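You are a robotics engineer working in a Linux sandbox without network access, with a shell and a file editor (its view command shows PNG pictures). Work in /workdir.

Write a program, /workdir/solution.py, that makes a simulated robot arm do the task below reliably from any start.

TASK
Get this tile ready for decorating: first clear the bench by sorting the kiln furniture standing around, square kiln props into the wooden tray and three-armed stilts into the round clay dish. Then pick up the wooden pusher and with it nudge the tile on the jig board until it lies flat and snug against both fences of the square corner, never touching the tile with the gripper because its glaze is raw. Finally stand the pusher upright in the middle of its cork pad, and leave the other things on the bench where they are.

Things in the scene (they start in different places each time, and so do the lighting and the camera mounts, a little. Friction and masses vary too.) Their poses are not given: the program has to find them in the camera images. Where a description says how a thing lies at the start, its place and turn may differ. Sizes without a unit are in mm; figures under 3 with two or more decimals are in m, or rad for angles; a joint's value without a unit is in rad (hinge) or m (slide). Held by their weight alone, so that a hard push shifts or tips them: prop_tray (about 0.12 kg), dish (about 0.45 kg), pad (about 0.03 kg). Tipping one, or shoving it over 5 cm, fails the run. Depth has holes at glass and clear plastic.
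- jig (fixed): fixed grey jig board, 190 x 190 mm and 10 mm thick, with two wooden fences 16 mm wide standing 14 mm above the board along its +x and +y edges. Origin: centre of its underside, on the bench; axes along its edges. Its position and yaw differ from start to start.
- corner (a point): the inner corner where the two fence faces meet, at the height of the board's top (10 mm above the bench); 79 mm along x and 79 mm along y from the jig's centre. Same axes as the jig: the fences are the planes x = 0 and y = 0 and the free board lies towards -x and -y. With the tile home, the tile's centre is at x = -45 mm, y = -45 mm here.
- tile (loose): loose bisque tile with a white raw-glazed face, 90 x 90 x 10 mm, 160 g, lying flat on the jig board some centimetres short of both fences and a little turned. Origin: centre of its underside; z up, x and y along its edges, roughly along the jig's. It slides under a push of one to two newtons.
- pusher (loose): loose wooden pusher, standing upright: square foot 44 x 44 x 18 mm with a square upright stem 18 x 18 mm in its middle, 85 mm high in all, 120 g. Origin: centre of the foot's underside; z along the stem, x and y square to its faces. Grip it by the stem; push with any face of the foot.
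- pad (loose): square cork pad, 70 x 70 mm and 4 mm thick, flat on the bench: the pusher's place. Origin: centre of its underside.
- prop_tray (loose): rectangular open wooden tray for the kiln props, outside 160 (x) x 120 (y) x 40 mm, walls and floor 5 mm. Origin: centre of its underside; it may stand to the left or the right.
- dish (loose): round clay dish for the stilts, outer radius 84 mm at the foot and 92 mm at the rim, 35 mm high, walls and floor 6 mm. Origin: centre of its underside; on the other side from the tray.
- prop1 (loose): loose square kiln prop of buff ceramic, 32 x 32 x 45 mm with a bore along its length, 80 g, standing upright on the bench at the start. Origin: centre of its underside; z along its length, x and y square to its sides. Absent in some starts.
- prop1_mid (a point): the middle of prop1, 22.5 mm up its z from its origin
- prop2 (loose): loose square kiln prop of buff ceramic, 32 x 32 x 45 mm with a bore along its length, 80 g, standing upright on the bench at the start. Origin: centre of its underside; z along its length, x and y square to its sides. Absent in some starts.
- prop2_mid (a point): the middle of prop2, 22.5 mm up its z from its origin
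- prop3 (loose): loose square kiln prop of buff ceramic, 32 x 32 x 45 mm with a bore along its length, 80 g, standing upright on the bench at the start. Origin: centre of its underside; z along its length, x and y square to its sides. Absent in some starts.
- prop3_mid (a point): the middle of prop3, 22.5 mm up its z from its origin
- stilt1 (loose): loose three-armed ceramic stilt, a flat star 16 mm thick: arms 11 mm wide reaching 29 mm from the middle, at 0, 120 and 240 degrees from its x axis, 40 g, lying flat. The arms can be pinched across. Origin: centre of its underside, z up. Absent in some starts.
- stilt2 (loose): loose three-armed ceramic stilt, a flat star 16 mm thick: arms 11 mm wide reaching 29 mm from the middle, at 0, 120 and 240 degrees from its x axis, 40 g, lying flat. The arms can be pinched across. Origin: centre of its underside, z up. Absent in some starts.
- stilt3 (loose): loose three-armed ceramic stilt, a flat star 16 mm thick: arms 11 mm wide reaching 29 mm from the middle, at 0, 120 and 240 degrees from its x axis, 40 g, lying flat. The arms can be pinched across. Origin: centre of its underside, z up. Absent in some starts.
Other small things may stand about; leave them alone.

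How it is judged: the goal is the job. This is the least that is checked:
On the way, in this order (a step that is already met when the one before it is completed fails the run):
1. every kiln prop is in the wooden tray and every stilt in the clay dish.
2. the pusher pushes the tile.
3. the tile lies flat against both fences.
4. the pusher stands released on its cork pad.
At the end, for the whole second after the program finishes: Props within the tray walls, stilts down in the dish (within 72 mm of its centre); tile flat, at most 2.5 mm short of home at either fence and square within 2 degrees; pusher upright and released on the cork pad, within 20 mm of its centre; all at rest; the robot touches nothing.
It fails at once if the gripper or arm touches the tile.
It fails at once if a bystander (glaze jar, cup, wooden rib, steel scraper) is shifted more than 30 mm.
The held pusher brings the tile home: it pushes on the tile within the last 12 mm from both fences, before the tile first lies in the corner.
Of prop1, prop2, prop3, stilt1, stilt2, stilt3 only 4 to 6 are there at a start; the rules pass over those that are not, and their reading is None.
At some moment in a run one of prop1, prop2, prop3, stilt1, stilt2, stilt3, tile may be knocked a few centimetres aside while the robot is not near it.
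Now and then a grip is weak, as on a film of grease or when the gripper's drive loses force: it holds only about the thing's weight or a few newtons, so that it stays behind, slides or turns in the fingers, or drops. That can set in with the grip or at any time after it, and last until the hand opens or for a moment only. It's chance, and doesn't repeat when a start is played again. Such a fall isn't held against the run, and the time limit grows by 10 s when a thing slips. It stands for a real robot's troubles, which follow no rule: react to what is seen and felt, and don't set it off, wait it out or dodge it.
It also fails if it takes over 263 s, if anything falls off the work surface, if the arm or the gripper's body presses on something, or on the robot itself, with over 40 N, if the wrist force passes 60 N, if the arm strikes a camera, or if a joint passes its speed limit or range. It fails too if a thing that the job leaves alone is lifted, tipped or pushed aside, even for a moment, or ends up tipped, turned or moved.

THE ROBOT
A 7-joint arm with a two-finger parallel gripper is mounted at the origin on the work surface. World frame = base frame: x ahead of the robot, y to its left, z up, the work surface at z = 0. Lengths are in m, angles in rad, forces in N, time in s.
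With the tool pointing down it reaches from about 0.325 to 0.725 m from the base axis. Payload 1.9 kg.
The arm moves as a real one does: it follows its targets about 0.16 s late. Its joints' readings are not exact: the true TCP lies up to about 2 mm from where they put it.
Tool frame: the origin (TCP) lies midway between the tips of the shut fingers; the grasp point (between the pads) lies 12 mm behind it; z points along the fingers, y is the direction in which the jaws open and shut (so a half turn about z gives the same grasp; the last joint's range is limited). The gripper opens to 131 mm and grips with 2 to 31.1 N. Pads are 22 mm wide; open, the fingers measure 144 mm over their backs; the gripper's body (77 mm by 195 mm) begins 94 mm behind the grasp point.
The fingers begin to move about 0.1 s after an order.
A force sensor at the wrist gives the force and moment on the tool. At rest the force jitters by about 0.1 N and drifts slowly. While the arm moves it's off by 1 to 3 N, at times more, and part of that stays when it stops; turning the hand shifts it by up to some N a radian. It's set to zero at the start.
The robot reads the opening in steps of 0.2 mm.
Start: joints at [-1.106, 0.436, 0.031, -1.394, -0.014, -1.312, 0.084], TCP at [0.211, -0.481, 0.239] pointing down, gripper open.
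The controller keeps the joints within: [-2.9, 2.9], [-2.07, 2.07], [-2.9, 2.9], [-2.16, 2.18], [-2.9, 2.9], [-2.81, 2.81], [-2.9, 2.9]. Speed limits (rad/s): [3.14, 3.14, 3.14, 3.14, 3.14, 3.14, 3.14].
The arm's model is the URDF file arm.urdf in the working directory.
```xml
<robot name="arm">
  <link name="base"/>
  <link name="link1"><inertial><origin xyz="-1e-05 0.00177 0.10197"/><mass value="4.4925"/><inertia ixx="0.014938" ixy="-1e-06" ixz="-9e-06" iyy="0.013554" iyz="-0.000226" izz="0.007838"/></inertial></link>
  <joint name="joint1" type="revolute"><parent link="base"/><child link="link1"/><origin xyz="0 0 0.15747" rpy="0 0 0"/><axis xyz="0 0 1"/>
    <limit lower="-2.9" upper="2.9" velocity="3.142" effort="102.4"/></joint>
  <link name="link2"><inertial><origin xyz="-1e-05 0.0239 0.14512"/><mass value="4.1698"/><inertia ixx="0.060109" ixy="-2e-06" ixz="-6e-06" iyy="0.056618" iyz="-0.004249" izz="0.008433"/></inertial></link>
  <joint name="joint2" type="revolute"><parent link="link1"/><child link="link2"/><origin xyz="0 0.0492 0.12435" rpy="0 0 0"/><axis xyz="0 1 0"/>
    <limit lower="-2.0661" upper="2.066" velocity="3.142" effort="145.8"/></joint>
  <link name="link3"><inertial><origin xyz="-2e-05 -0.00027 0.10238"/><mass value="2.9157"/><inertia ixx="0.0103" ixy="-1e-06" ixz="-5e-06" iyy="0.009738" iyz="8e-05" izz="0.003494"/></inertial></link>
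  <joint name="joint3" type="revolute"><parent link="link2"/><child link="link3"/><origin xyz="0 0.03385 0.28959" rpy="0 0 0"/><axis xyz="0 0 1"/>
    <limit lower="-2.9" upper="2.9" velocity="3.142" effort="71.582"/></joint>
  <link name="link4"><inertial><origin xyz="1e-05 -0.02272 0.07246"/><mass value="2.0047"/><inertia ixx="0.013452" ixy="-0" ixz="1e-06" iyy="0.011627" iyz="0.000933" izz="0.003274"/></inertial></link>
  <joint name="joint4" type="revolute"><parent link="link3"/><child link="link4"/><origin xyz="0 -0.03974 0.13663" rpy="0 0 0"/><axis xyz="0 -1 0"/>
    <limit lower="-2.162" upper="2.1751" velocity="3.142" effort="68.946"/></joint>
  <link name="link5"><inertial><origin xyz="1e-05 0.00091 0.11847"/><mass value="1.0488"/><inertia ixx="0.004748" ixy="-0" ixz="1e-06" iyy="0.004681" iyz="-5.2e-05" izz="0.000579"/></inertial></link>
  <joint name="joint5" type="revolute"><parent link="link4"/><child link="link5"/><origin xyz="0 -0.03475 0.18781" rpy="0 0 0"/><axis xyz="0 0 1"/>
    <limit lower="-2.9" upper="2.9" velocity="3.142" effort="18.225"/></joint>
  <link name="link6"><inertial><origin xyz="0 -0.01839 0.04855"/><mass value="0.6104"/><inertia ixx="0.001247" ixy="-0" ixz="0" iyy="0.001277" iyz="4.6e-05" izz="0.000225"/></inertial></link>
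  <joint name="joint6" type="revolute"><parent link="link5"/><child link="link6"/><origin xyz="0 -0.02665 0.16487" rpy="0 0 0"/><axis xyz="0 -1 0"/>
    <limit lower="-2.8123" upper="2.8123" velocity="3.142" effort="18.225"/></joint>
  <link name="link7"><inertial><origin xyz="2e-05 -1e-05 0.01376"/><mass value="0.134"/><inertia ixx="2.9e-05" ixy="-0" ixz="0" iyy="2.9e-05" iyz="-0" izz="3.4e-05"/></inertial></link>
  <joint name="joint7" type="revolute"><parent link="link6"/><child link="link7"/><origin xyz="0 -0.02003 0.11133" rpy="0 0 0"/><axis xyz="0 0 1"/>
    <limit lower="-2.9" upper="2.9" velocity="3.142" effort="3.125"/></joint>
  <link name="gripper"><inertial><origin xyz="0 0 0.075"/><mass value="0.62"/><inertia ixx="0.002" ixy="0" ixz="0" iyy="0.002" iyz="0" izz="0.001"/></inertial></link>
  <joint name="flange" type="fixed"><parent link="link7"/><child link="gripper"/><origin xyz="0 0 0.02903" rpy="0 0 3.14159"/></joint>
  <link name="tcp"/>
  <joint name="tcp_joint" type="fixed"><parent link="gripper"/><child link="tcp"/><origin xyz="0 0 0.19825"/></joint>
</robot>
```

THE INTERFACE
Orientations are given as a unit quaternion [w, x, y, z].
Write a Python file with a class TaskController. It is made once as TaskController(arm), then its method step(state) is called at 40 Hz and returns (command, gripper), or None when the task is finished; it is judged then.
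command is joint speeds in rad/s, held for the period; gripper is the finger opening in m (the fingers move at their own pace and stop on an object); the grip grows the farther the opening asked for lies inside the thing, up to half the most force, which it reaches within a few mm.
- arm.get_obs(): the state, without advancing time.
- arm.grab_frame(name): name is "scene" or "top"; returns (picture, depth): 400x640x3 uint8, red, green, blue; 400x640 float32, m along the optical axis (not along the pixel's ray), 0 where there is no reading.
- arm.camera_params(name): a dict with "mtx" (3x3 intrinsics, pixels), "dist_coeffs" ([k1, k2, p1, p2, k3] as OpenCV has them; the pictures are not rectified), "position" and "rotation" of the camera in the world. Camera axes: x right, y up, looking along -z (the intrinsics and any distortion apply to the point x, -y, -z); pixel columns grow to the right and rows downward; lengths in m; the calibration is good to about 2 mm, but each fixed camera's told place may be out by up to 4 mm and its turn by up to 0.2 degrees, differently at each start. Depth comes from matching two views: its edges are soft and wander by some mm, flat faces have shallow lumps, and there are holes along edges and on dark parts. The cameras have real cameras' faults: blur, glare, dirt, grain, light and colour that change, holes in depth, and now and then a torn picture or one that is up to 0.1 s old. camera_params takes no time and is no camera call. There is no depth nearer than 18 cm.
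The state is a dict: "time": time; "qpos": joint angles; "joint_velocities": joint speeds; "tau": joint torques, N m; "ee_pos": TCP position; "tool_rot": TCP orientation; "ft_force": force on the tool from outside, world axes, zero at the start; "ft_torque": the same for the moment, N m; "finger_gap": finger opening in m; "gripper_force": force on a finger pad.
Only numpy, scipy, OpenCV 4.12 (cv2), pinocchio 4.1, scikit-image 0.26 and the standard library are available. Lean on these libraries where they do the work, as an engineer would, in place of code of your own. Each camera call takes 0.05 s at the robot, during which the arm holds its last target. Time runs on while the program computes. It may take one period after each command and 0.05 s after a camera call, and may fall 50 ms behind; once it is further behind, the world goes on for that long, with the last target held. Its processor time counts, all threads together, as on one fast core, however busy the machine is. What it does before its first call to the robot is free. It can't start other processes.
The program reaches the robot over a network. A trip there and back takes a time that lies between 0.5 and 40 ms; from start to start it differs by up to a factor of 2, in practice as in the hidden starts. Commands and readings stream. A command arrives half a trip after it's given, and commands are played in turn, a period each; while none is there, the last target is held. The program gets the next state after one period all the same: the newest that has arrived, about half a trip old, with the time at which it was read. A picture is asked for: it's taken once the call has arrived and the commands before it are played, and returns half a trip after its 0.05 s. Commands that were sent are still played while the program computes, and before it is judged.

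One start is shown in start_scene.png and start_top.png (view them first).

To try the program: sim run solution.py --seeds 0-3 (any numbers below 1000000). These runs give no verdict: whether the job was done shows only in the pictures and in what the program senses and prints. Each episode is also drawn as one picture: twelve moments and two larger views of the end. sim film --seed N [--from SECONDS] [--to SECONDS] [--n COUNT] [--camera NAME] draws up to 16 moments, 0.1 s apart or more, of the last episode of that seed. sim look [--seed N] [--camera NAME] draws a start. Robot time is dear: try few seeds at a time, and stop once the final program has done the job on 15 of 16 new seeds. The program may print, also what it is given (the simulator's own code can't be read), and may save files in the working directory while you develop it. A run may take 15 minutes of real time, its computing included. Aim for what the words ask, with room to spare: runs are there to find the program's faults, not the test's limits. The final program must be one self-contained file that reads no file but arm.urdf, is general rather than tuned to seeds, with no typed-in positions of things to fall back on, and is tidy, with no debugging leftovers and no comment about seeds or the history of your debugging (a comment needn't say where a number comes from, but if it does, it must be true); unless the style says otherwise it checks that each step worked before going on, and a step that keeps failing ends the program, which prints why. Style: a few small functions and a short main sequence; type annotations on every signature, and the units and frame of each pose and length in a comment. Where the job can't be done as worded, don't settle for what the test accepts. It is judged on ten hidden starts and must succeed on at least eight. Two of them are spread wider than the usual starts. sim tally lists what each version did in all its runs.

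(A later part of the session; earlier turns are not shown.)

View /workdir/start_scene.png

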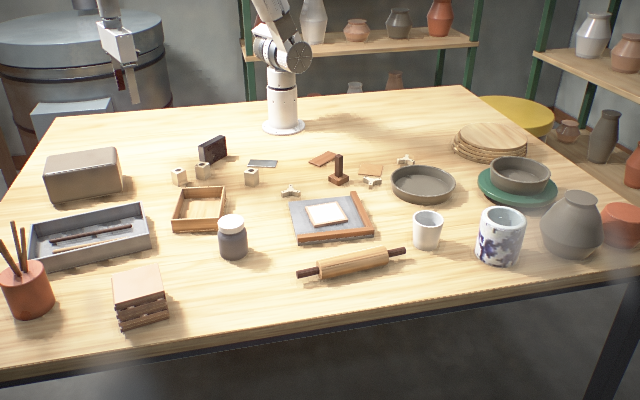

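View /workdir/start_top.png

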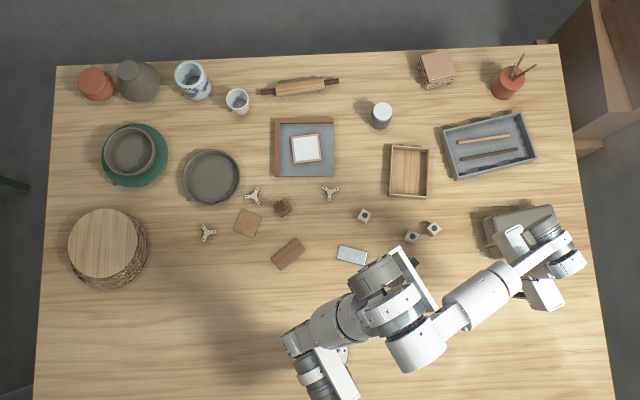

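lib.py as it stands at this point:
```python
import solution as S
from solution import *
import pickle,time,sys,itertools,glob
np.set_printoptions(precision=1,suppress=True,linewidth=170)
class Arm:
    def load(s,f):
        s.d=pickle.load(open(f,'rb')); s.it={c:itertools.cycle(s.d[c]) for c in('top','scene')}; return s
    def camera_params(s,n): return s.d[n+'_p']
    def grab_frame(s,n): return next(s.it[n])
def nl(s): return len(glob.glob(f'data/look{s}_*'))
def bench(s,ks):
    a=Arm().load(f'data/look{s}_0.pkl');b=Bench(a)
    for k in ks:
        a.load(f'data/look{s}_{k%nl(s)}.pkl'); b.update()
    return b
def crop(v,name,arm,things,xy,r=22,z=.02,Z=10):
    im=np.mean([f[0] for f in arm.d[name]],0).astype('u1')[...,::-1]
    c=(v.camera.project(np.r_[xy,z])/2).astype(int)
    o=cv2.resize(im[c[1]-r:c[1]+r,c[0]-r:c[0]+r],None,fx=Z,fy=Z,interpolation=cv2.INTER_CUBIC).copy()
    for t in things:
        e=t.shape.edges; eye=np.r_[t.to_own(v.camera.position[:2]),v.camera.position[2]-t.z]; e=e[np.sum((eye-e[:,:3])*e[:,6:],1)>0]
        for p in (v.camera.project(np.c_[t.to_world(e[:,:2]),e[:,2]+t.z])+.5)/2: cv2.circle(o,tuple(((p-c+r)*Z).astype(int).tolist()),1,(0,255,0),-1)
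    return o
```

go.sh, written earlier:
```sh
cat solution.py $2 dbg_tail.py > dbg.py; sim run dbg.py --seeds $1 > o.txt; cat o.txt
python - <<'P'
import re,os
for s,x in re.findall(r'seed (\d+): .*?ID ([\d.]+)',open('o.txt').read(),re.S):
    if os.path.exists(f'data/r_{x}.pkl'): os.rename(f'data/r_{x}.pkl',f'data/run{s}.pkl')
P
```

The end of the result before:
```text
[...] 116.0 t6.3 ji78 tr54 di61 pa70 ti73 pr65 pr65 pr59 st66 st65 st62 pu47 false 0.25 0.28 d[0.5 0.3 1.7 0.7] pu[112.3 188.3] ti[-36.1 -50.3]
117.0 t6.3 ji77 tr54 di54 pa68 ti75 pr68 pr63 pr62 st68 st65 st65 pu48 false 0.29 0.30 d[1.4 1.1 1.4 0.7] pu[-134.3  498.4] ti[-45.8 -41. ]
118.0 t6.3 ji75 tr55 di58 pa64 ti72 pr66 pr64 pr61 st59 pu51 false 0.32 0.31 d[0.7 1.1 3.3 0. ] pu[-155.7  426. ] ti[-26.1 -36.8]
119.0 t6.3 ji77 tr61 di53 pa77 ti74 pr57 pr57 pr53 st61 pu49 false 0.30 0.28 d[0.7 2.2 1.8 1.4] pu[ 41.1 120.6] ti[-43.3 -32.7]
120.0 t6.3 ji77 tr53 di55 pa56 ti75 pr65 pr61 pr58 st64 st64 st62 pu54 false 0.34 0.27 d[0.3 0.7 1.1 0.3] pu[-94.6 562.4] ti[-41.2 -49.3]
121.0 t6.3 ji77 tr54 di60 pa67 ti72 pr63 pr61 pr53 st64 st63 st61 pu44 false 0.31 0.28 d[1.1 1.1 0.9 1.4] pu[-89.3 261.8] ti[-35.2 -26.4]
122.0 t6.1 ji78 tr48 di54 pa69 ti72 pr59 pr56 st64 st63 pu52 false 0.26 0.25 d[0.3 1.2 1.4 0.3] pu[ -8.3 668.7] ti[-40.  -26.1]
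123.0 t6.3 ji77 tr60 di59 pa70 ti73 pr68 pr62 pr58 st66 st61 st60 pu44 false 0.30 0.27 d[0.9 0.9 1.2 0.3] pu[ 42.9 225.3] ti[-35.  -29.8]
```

```bash
cd /workdir; cat > t7.py <<'E'
from lib import *
from multiprocessing import Pool
def go(s):
    S.FRAMES=5
    b=Bench(Arm().load(f'data/s{s}.pkl'));b.update();o=f'{s} '
    b.floor*=0
    for t,m,pre in((b.tray,.05,[b.jig]),(b.dish,.08,[b.jig,b.tray]),(b.pad,.025,[b.jig,b.tray,b.dish])):
        f=b.find(t.shape,away_from(pre,m)&IN_REACH,0,4); o+=f'{t.shape.name} '+' '.join(f'{x.score:.2f}' for x in f[:3])+' | '
    b.floor=paint(np.zeros(MAP_SIZE),b.fixtures+[b.tile])
    w=union(b.lumps(.016,.05,.06**2))&away_from(b.furniture+[b.pusher],.008)
    o+=' fp '+str([(round(float(x.score),2),x.xy.round(2).tolist()) for x in b.find(FALLEN_PROP,w,.2,8)[:1]])
    w=union(b.lumps(.008,.05,.06**2))&away_from(b.furniture+[b.pusher],.008)
    o+=' fs '+str([(round(float(x.score),2),x.xy.round(2).tolist()) for x in b.find(STILT,w,.2,8)[:1]])
    o+=' fpu '+str([round(float(x.score),2) for x in b.find(FALLEN_PUSHER,union(b.lumps(0.02, 0.06, 0.06 ** 2)),.2,5)[:1]])
    return o
if __name__=='__main__': print('\n'.join(Pool(4).map(go,range(24))))
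E
OMP_NUM_THREADS=1 python t7.py
cat > inj.py <<'E'

# fault injection for testing recovery
_seen=set()
def _topple(robot,t,z):
    d=turn([1,0],nearest_turn(t.yaw,bearing(t.xy)+np.pi/2*np.sign(-t.xy[1]),np.pi/2)); yaw=nearest_turn(bearing(d)+np.pi/2,bearing(t.xy),np.pi)
    robot.opening=0.001
    yield from robot.swing(np.r_[t.xy-d*.035,.15],yaw,.5)
    yield from robot.level(z)
    yield from robot.line(np.r_[t.xy+d*.05,z],.25)
_up=use_pusher; _stow=stow; _carry=carry
def use_pusher(robot,bench,f):
    if 'p' not in _seen:
        _seen.add('p'); yield from _topple(robot,bench.pusher,.075); raise StepFailed('INJ topple pusher')
    yield from _up(robot,bench,f)
def stow(robot,bench,f):
    if 's' not in _seen:
        _seen.add('s'); yield from _topple(robot,max((t for t in bench.furniture if t.shape is PROP),key=lambda t:min(h.merit for h in plan_holds(bench,t,.04))),.039); raise StepFailed('INJ topple prop')
    yield from _stow(robot,bench,f)
def carry(robot,bench,goal,yaw):
    sh=robot.held.thing.shape; first=sh is STILT and sh not in _seen; _seen.add(sh)
    for k,(v,g) in enumerate(_carry(robot,bench,goal,yaw)):
        yield v,(.06 if first and 60<k<72 else g)
E
bash go.sh 18-19 inj.py
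```

```text
0 tray 0.58 0.40 0.27 | dish 0.55 0.27 0.23 | pad 0.76 0.40 0.32 |  fp [] fs [(0.27, [0.67, -0.41])] fpu []
1 tray 0.52 0.40 0.26 | dish 0.60 0.30 0.19 | pad 0.67 0.31 0.28 |  fp [] fs [(0.25, [0.45, 0.25])] fpu [0.28]
2 tray 0.51 0.32 0.29 | dish 0.57 0.25 0.19 | pad 0.72 0.34 0.31 |  fp [] fs [(0.22, [0.53, -0.24])] fpu []
3 tray 0.58 0.39 0.28 | dish 0.56 0.28 0.19 | pad 0.75 0.39 0.35 |  fp [(0.32, [0.54, -0.24])] fs [(0.24, [0.67, -0.33])] fpu [0.24]
4 tray 0.57 0.40 0.37 | dish 0.59 0.31 0.15 | pad 0.74 0.47 0.32 |  fp [(0.23, [0.6, -0.26])] fs [(0.25, [0.54, -0.37])] fpu [0.23]
5 tray 0.56 0.39 0.34 | dish 0.57 0.29 0.21 | pad 0.62 0.36 0.36 |  fp [] fs [(0.23, [0.47, -0.27])] fpu [0.21]
6 tray 0.48 0.37 0.25 | dish 0.54 0.27 0.20 | pad 0.48 0.31 0.30 |  fp [] fs [(0.23, [0.32, 0.33])] fpu [0.27]
7 tray 0.59 0.39 0.31 | dish 0.63 0.22 0.21 | pad 0.71 0.40 0.35 |  fp [(0.25, [0.55, 0.35])] fs [(0.23, [0.57, -0.38])] fpu [0.21]
8 tray 0.53 0.32 0.29 | dish 0.59 0.29 | pad 0.71 0.38 0.36 |  fp [] fs [(0.24, [0.61, -0.33])] fpu [0.26]
9 tray 0.55 0.38 0.26 | dish 0.51 0.28 0.19 | pad 0.62 0.32 0.30 |  fp [] fs [(0.22, [0.61, 0.36])] fpu [0.2]
10 tray 0.52 0.42 0.31 | dish 0.56 0.21 0.17 | pad 0.59 0.40 0.31 |  fp [(0.27, [0.32, 0.34])] fs [(0.22, [0.62, 0.34])] fpu [0.29]
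11 tray 0.60 0.40 0.26 | dish 0.58 0.29 0.21 | pad 0.66 0.44 0.30 |  fp [] fs [(0.24, [0.62, 0.42])] fpu [0.27]
12 tray 0.60 0.40 0.29 | dish 0.54 0.25 0.16 | pad 0.70 0.40 0.39 |  fp [] fs [(0.26, [0.56, 0.1])] fpu [0.22]
13 tray 0.56 0.37 0.31 | dish 0.61 0.21 | pad 0.59 0.38 0.29 |  fp [(0.22, [0.33, 0.54])] fs [(0.23, [0.57, -0.51])] fpu [0.2]
14 tray 0.57 0.35 0.29 | dish 0.60 0.23 0.20 | pad 0.58 0.32 0.30 |  fp [] fs [(0.27, [0.47, 0.41])] fpu [0.22]
15 tray 0.51 0.39 0.36 | dish 0.61 0.26 0.26 | pad 0.73 0.36 0.31 |  fp [] fs [(0.22, [0.53, 0.35])] fpu [0.22]
16 tray 0.55 0.39 0.31 | dish 0.60 0.28 0.19 | pad 0.71 0.42 0.37 |  fp [] fs [(0.23, [0.43, 0.12])] fpu [0.23]
17 tray 0.56 0.41 0.36 | dish 0.54 0.30 0.21 | pad 0.68 0.37 0.34 |  fp [] fs [(0.24, [0.33, 0.06])] fpu [0.21]
18 tray 0.56 0.40 0.36 | dish 0.58 0.27 | pad 0.64 0.40 0.33 |  fp [(0.35, [0.46, -0.0])] fs [(0.25, [0.33, -0.36])] fpu [0.25]
19 tray 0.61 0.40 0.36 | dish 0.54 0.31 0.21 | pad 0.77 0.45 0.39 |  fp [(0.22, [0.64, 0.39])] fs [(0.22, [0.68, -0.34])] fpu [0.22]
20 tray 0.54 0.35 0.34 | dish 0.55 0.28 0.26 | pad 0.57 0.37 0.35 |  fp [(0.22, [0.45, -0.05])] fs [(0.24, [0.48, -0.31])] fpu [0.29]
21 tray 0.55 0.40 0.32 | dish 0.61 0.26 0.23 | pad 0.67 0.46 0.41 |  fp [] fs [(0.23, [0.66, 0.12])] fpu [0.26]
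22 tray 0.48 0.37 0.31 | dish 0.54 0.26 0.25 | pad 0.69 0.34 0.33 |  fp [] fs [(0.23, [0.48, 0.31])] fpu [0.25]
23 tray 0.63 0.34 0.29 | dish 0.59 0.25 0.25 | pad 0.70 0.36 0.31 |  fp [] fs [(0.27, [0.45, 0.24])] fpu [0.26]
seed 18: ran (209.72 s, 30.97 s of it while the program computed)
  peaks (forces smoothed over 0.04 s; joint_speed as a share of its limit): {'wrist_N': 2.03, 'joint_speed': 0.52}
  printed:
    ID 0.19306
    1 p?0.65 p?0.63 p?0.61 s?0.59 pusher ('pusher', 0.51, [-156.0, 426.0]) tile [-26.1 -36.8] 2.4 
    13 s: calibrate did not work: the fingers shut to 0 mm with 0 N on the prop
    16 p?0.65 p?0.63 p?0.61 s?0.59 pusher ('pusher', 0.51, [-156.0, 426.0]) tile [-25.9 -36.7] 2.4 
    31 p?0.63 p?0.63 p?0.61 s?0.59 pusher ('pusher', 0.51, [-156.0, 425.0]) tile [-25.9 -36.7] 2.4 [0. 0. 0.]
    33 p?0.63 p?0.63 p?0.61 s?0.59 pusher ('pusher', 0.51, [-156.0, 426.0]) tile [-25.8 -36.6] 2.1 
    38 s: stow did not work: INJ topple prop
    40 p?0.63 p?0.63 p?0.56 s?0.59 pusher ('pusher', 0.51, [-156.0, 425.0]) tile [-25.8 -36.6] 2.1 
    56 p?0.68 p0.68 p?0.57 s?0.58 pusher ('pusher', 0.51, [-156.0, 426.0]) tile [-25.9 -36.8] 2.0 
    72 p0.67 p0.64 p?0.57 s?0.58 pusher ('pusher', 0.51, [-156.0, 426.0]) tile [-26.  -36.6] 2.0 
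    91 p0.68 p0.67 p0.66 s?0.58 pusher ('pusher', 0.51, [-156.0, 426.0]) tile [-25.9 -36.8] 2.0 
    99 s: stow did not work: the stilt slipped out of the fingers
    102 p0.66 p0.64 p0.62 s?0.55 pusher ('pusher', 0.51, [-156.0, 426.0]) tile [-25.8 -36.6] 2.1 
    118 p0.66 p0.64 p0.62 s0.63 pusher ('pusher', 0.51, [-156.0, 426.0]) tile [-25.8 -36.6] 2.1 
    123 s: use_pusher did not work: INJ topple pusher
    125 p0.68 p0.67 p0.65 s0.62 pusher ('fallen pusher', 0.48, [-104.0, 420.0]) tile [-26.3 -36.7] 2.3 
    141 p0.68 p0.67 p0.65 s0.62 pusher ('fallen pusher', 0.46, [-83.0, 417.0]) tile [-26.3 -36.7] 2.3 
    141 s: use_pusher did not work: the cameras show no progress
    146 p0.66 p0.64 p0.62 s0.63 pusher ('fallen pusher', 0.44, [-83.0, 417.0]) tile [-25.8 -36.6] 2.1 
    161 p0.68 p0.67 p0.65 s0.62 pusher ('fallen pusher', 0.47, [-62.0, 411.0]) tile [-26.  -36.6] 2.0 
    161 s: use_pusher did not work: the cameras show no progress
    167 p0.66 p0.64 p0.62 s0.63 pusher ('fallen pusher', 0.46, [-62.0, 411.0]) tile [-25.8 -36.6] 2.1 
    183 p0.68 p0.67 p0.65 s0.62 pusher ('fallen pusher', 0.46, [-42.0, 404.0]) tile [-26.  -36.6] 2.1 
    183 s: use_pusher did not work: the cameras show no progress
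    189 p0.66 p0.64 p0.62 s0.63 pusher ('fallen pusher', 0.41, [-40.0, 404.0]) tile [-25.8 -36.6] 2.1 
    205 p0.68 p0.67 p0.66 s0.62 pusher ('fallen pusher', 0.44, [-23.0, 398.0]) tile [-26.  -36.6] 2.0 
    Stopped: use_pusher failed 5 times in a row, lastly because the cameras show no progress
seed 19: ran (137.62 s, 21.97 s of it while the program computed)
  peaks (forces smoothed over 0.04 s; joint_speed as a share of its limit): {'wrist_N': 1.98, 'joint_speed': 0.52}
  printed:
    ID 0.20553
    1 p?0.57 p?0.57 p?0.53 s?0.61 pusher ('pusher', 0.49, [41.0, 121.0]) tile [-43.3 -32.7] 1.1 
    21 p?0.57 p?0.57 p?0.53 s?0.61 pusher ('pusher', 0.49, [41.0, 121.0]) tile [-69.9 -55.9] 1.1 
    23 p?0.57 p?0.57 p?0.53 s?0.61 pusher ('pusher', 0.48, [41.0, 121.0]) tile [-69.9 -55.9] 1.1 [-2.  -3.3  0. ]
    28 s: stow did not work: INJ topple prop
    31 p?0.57 p?0.57 p?0.53 s?0.61 pusher ('pusher', 0.49, [41.0, 121.0]) tile [-70. -56.] 1.1 
    46 p0.69 p?0.57 p?0.53 s?0.60 pusher ('pusher', 0.49, [41.0, 121.0]) tile [-70. -56.] 1.1 
    65 p0.69 p0.64 p?0.57 s?0.60 pusher ('pusher', 0.49, [41.0, 121.0]) tile [-70.1 -56. ] 1.1 
    82 p0.69 p0.65 p0.60 s?0.61 pusher ('pusher', 0.48, [41.0, 121.0]) tile [-69.9 -55.9] 1.1 
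    90 s: stow did not work: the stilt slipped out of the fingers
    93 p0.69 p0.65 p0.60 s?0.61 pusher ('pusher', 0.48, [41.0, 121.0]) tile [-69.9 -55.9] 1.1 
    110 p0.69 p0.65 p0.60 s0.72 pusher ('pusher', 0.48, [41.0, 121.0]) tile [-69.9 -55.9] 1.1 
    116 s: use_pusher did not work: INJ topple pusher
    118 p0.69 p0.64 p0.60 s0.72 pusher None tile [-69.8 -56.3] 1.1 
    118 s: use_pusher did not work: it is out of sight, or too near the tile to be gripped
    123 p0.69 p0.64 p0.60 s0.72 pusher None tile [-69.8 -56.3] 1.1 
    123 s: use_pusher did not work: it is out of sight, or too near the tile to be gripped
    128 p0.69 p0.65 p0.61 s0.72 pusher None tile [-69.8 -56.3] 1.1 
    128 s: use_pusher did not work: it is out of sight, or too near the tile to be gripped
    133 p0.69 p0.64 p0.60 s0.72 pusher None tile [-69.8 -56.3] 1.1 
    Stopped: use_pusher failed 5 times in a row, lastly because it is out of sight, or too near the tile to be gripped
seed 18 drawn, picture: /workdir/pics/film_37_18.png
seed 19 drawn, picture: /workdir/pics/film_37_19.png
2 run
```

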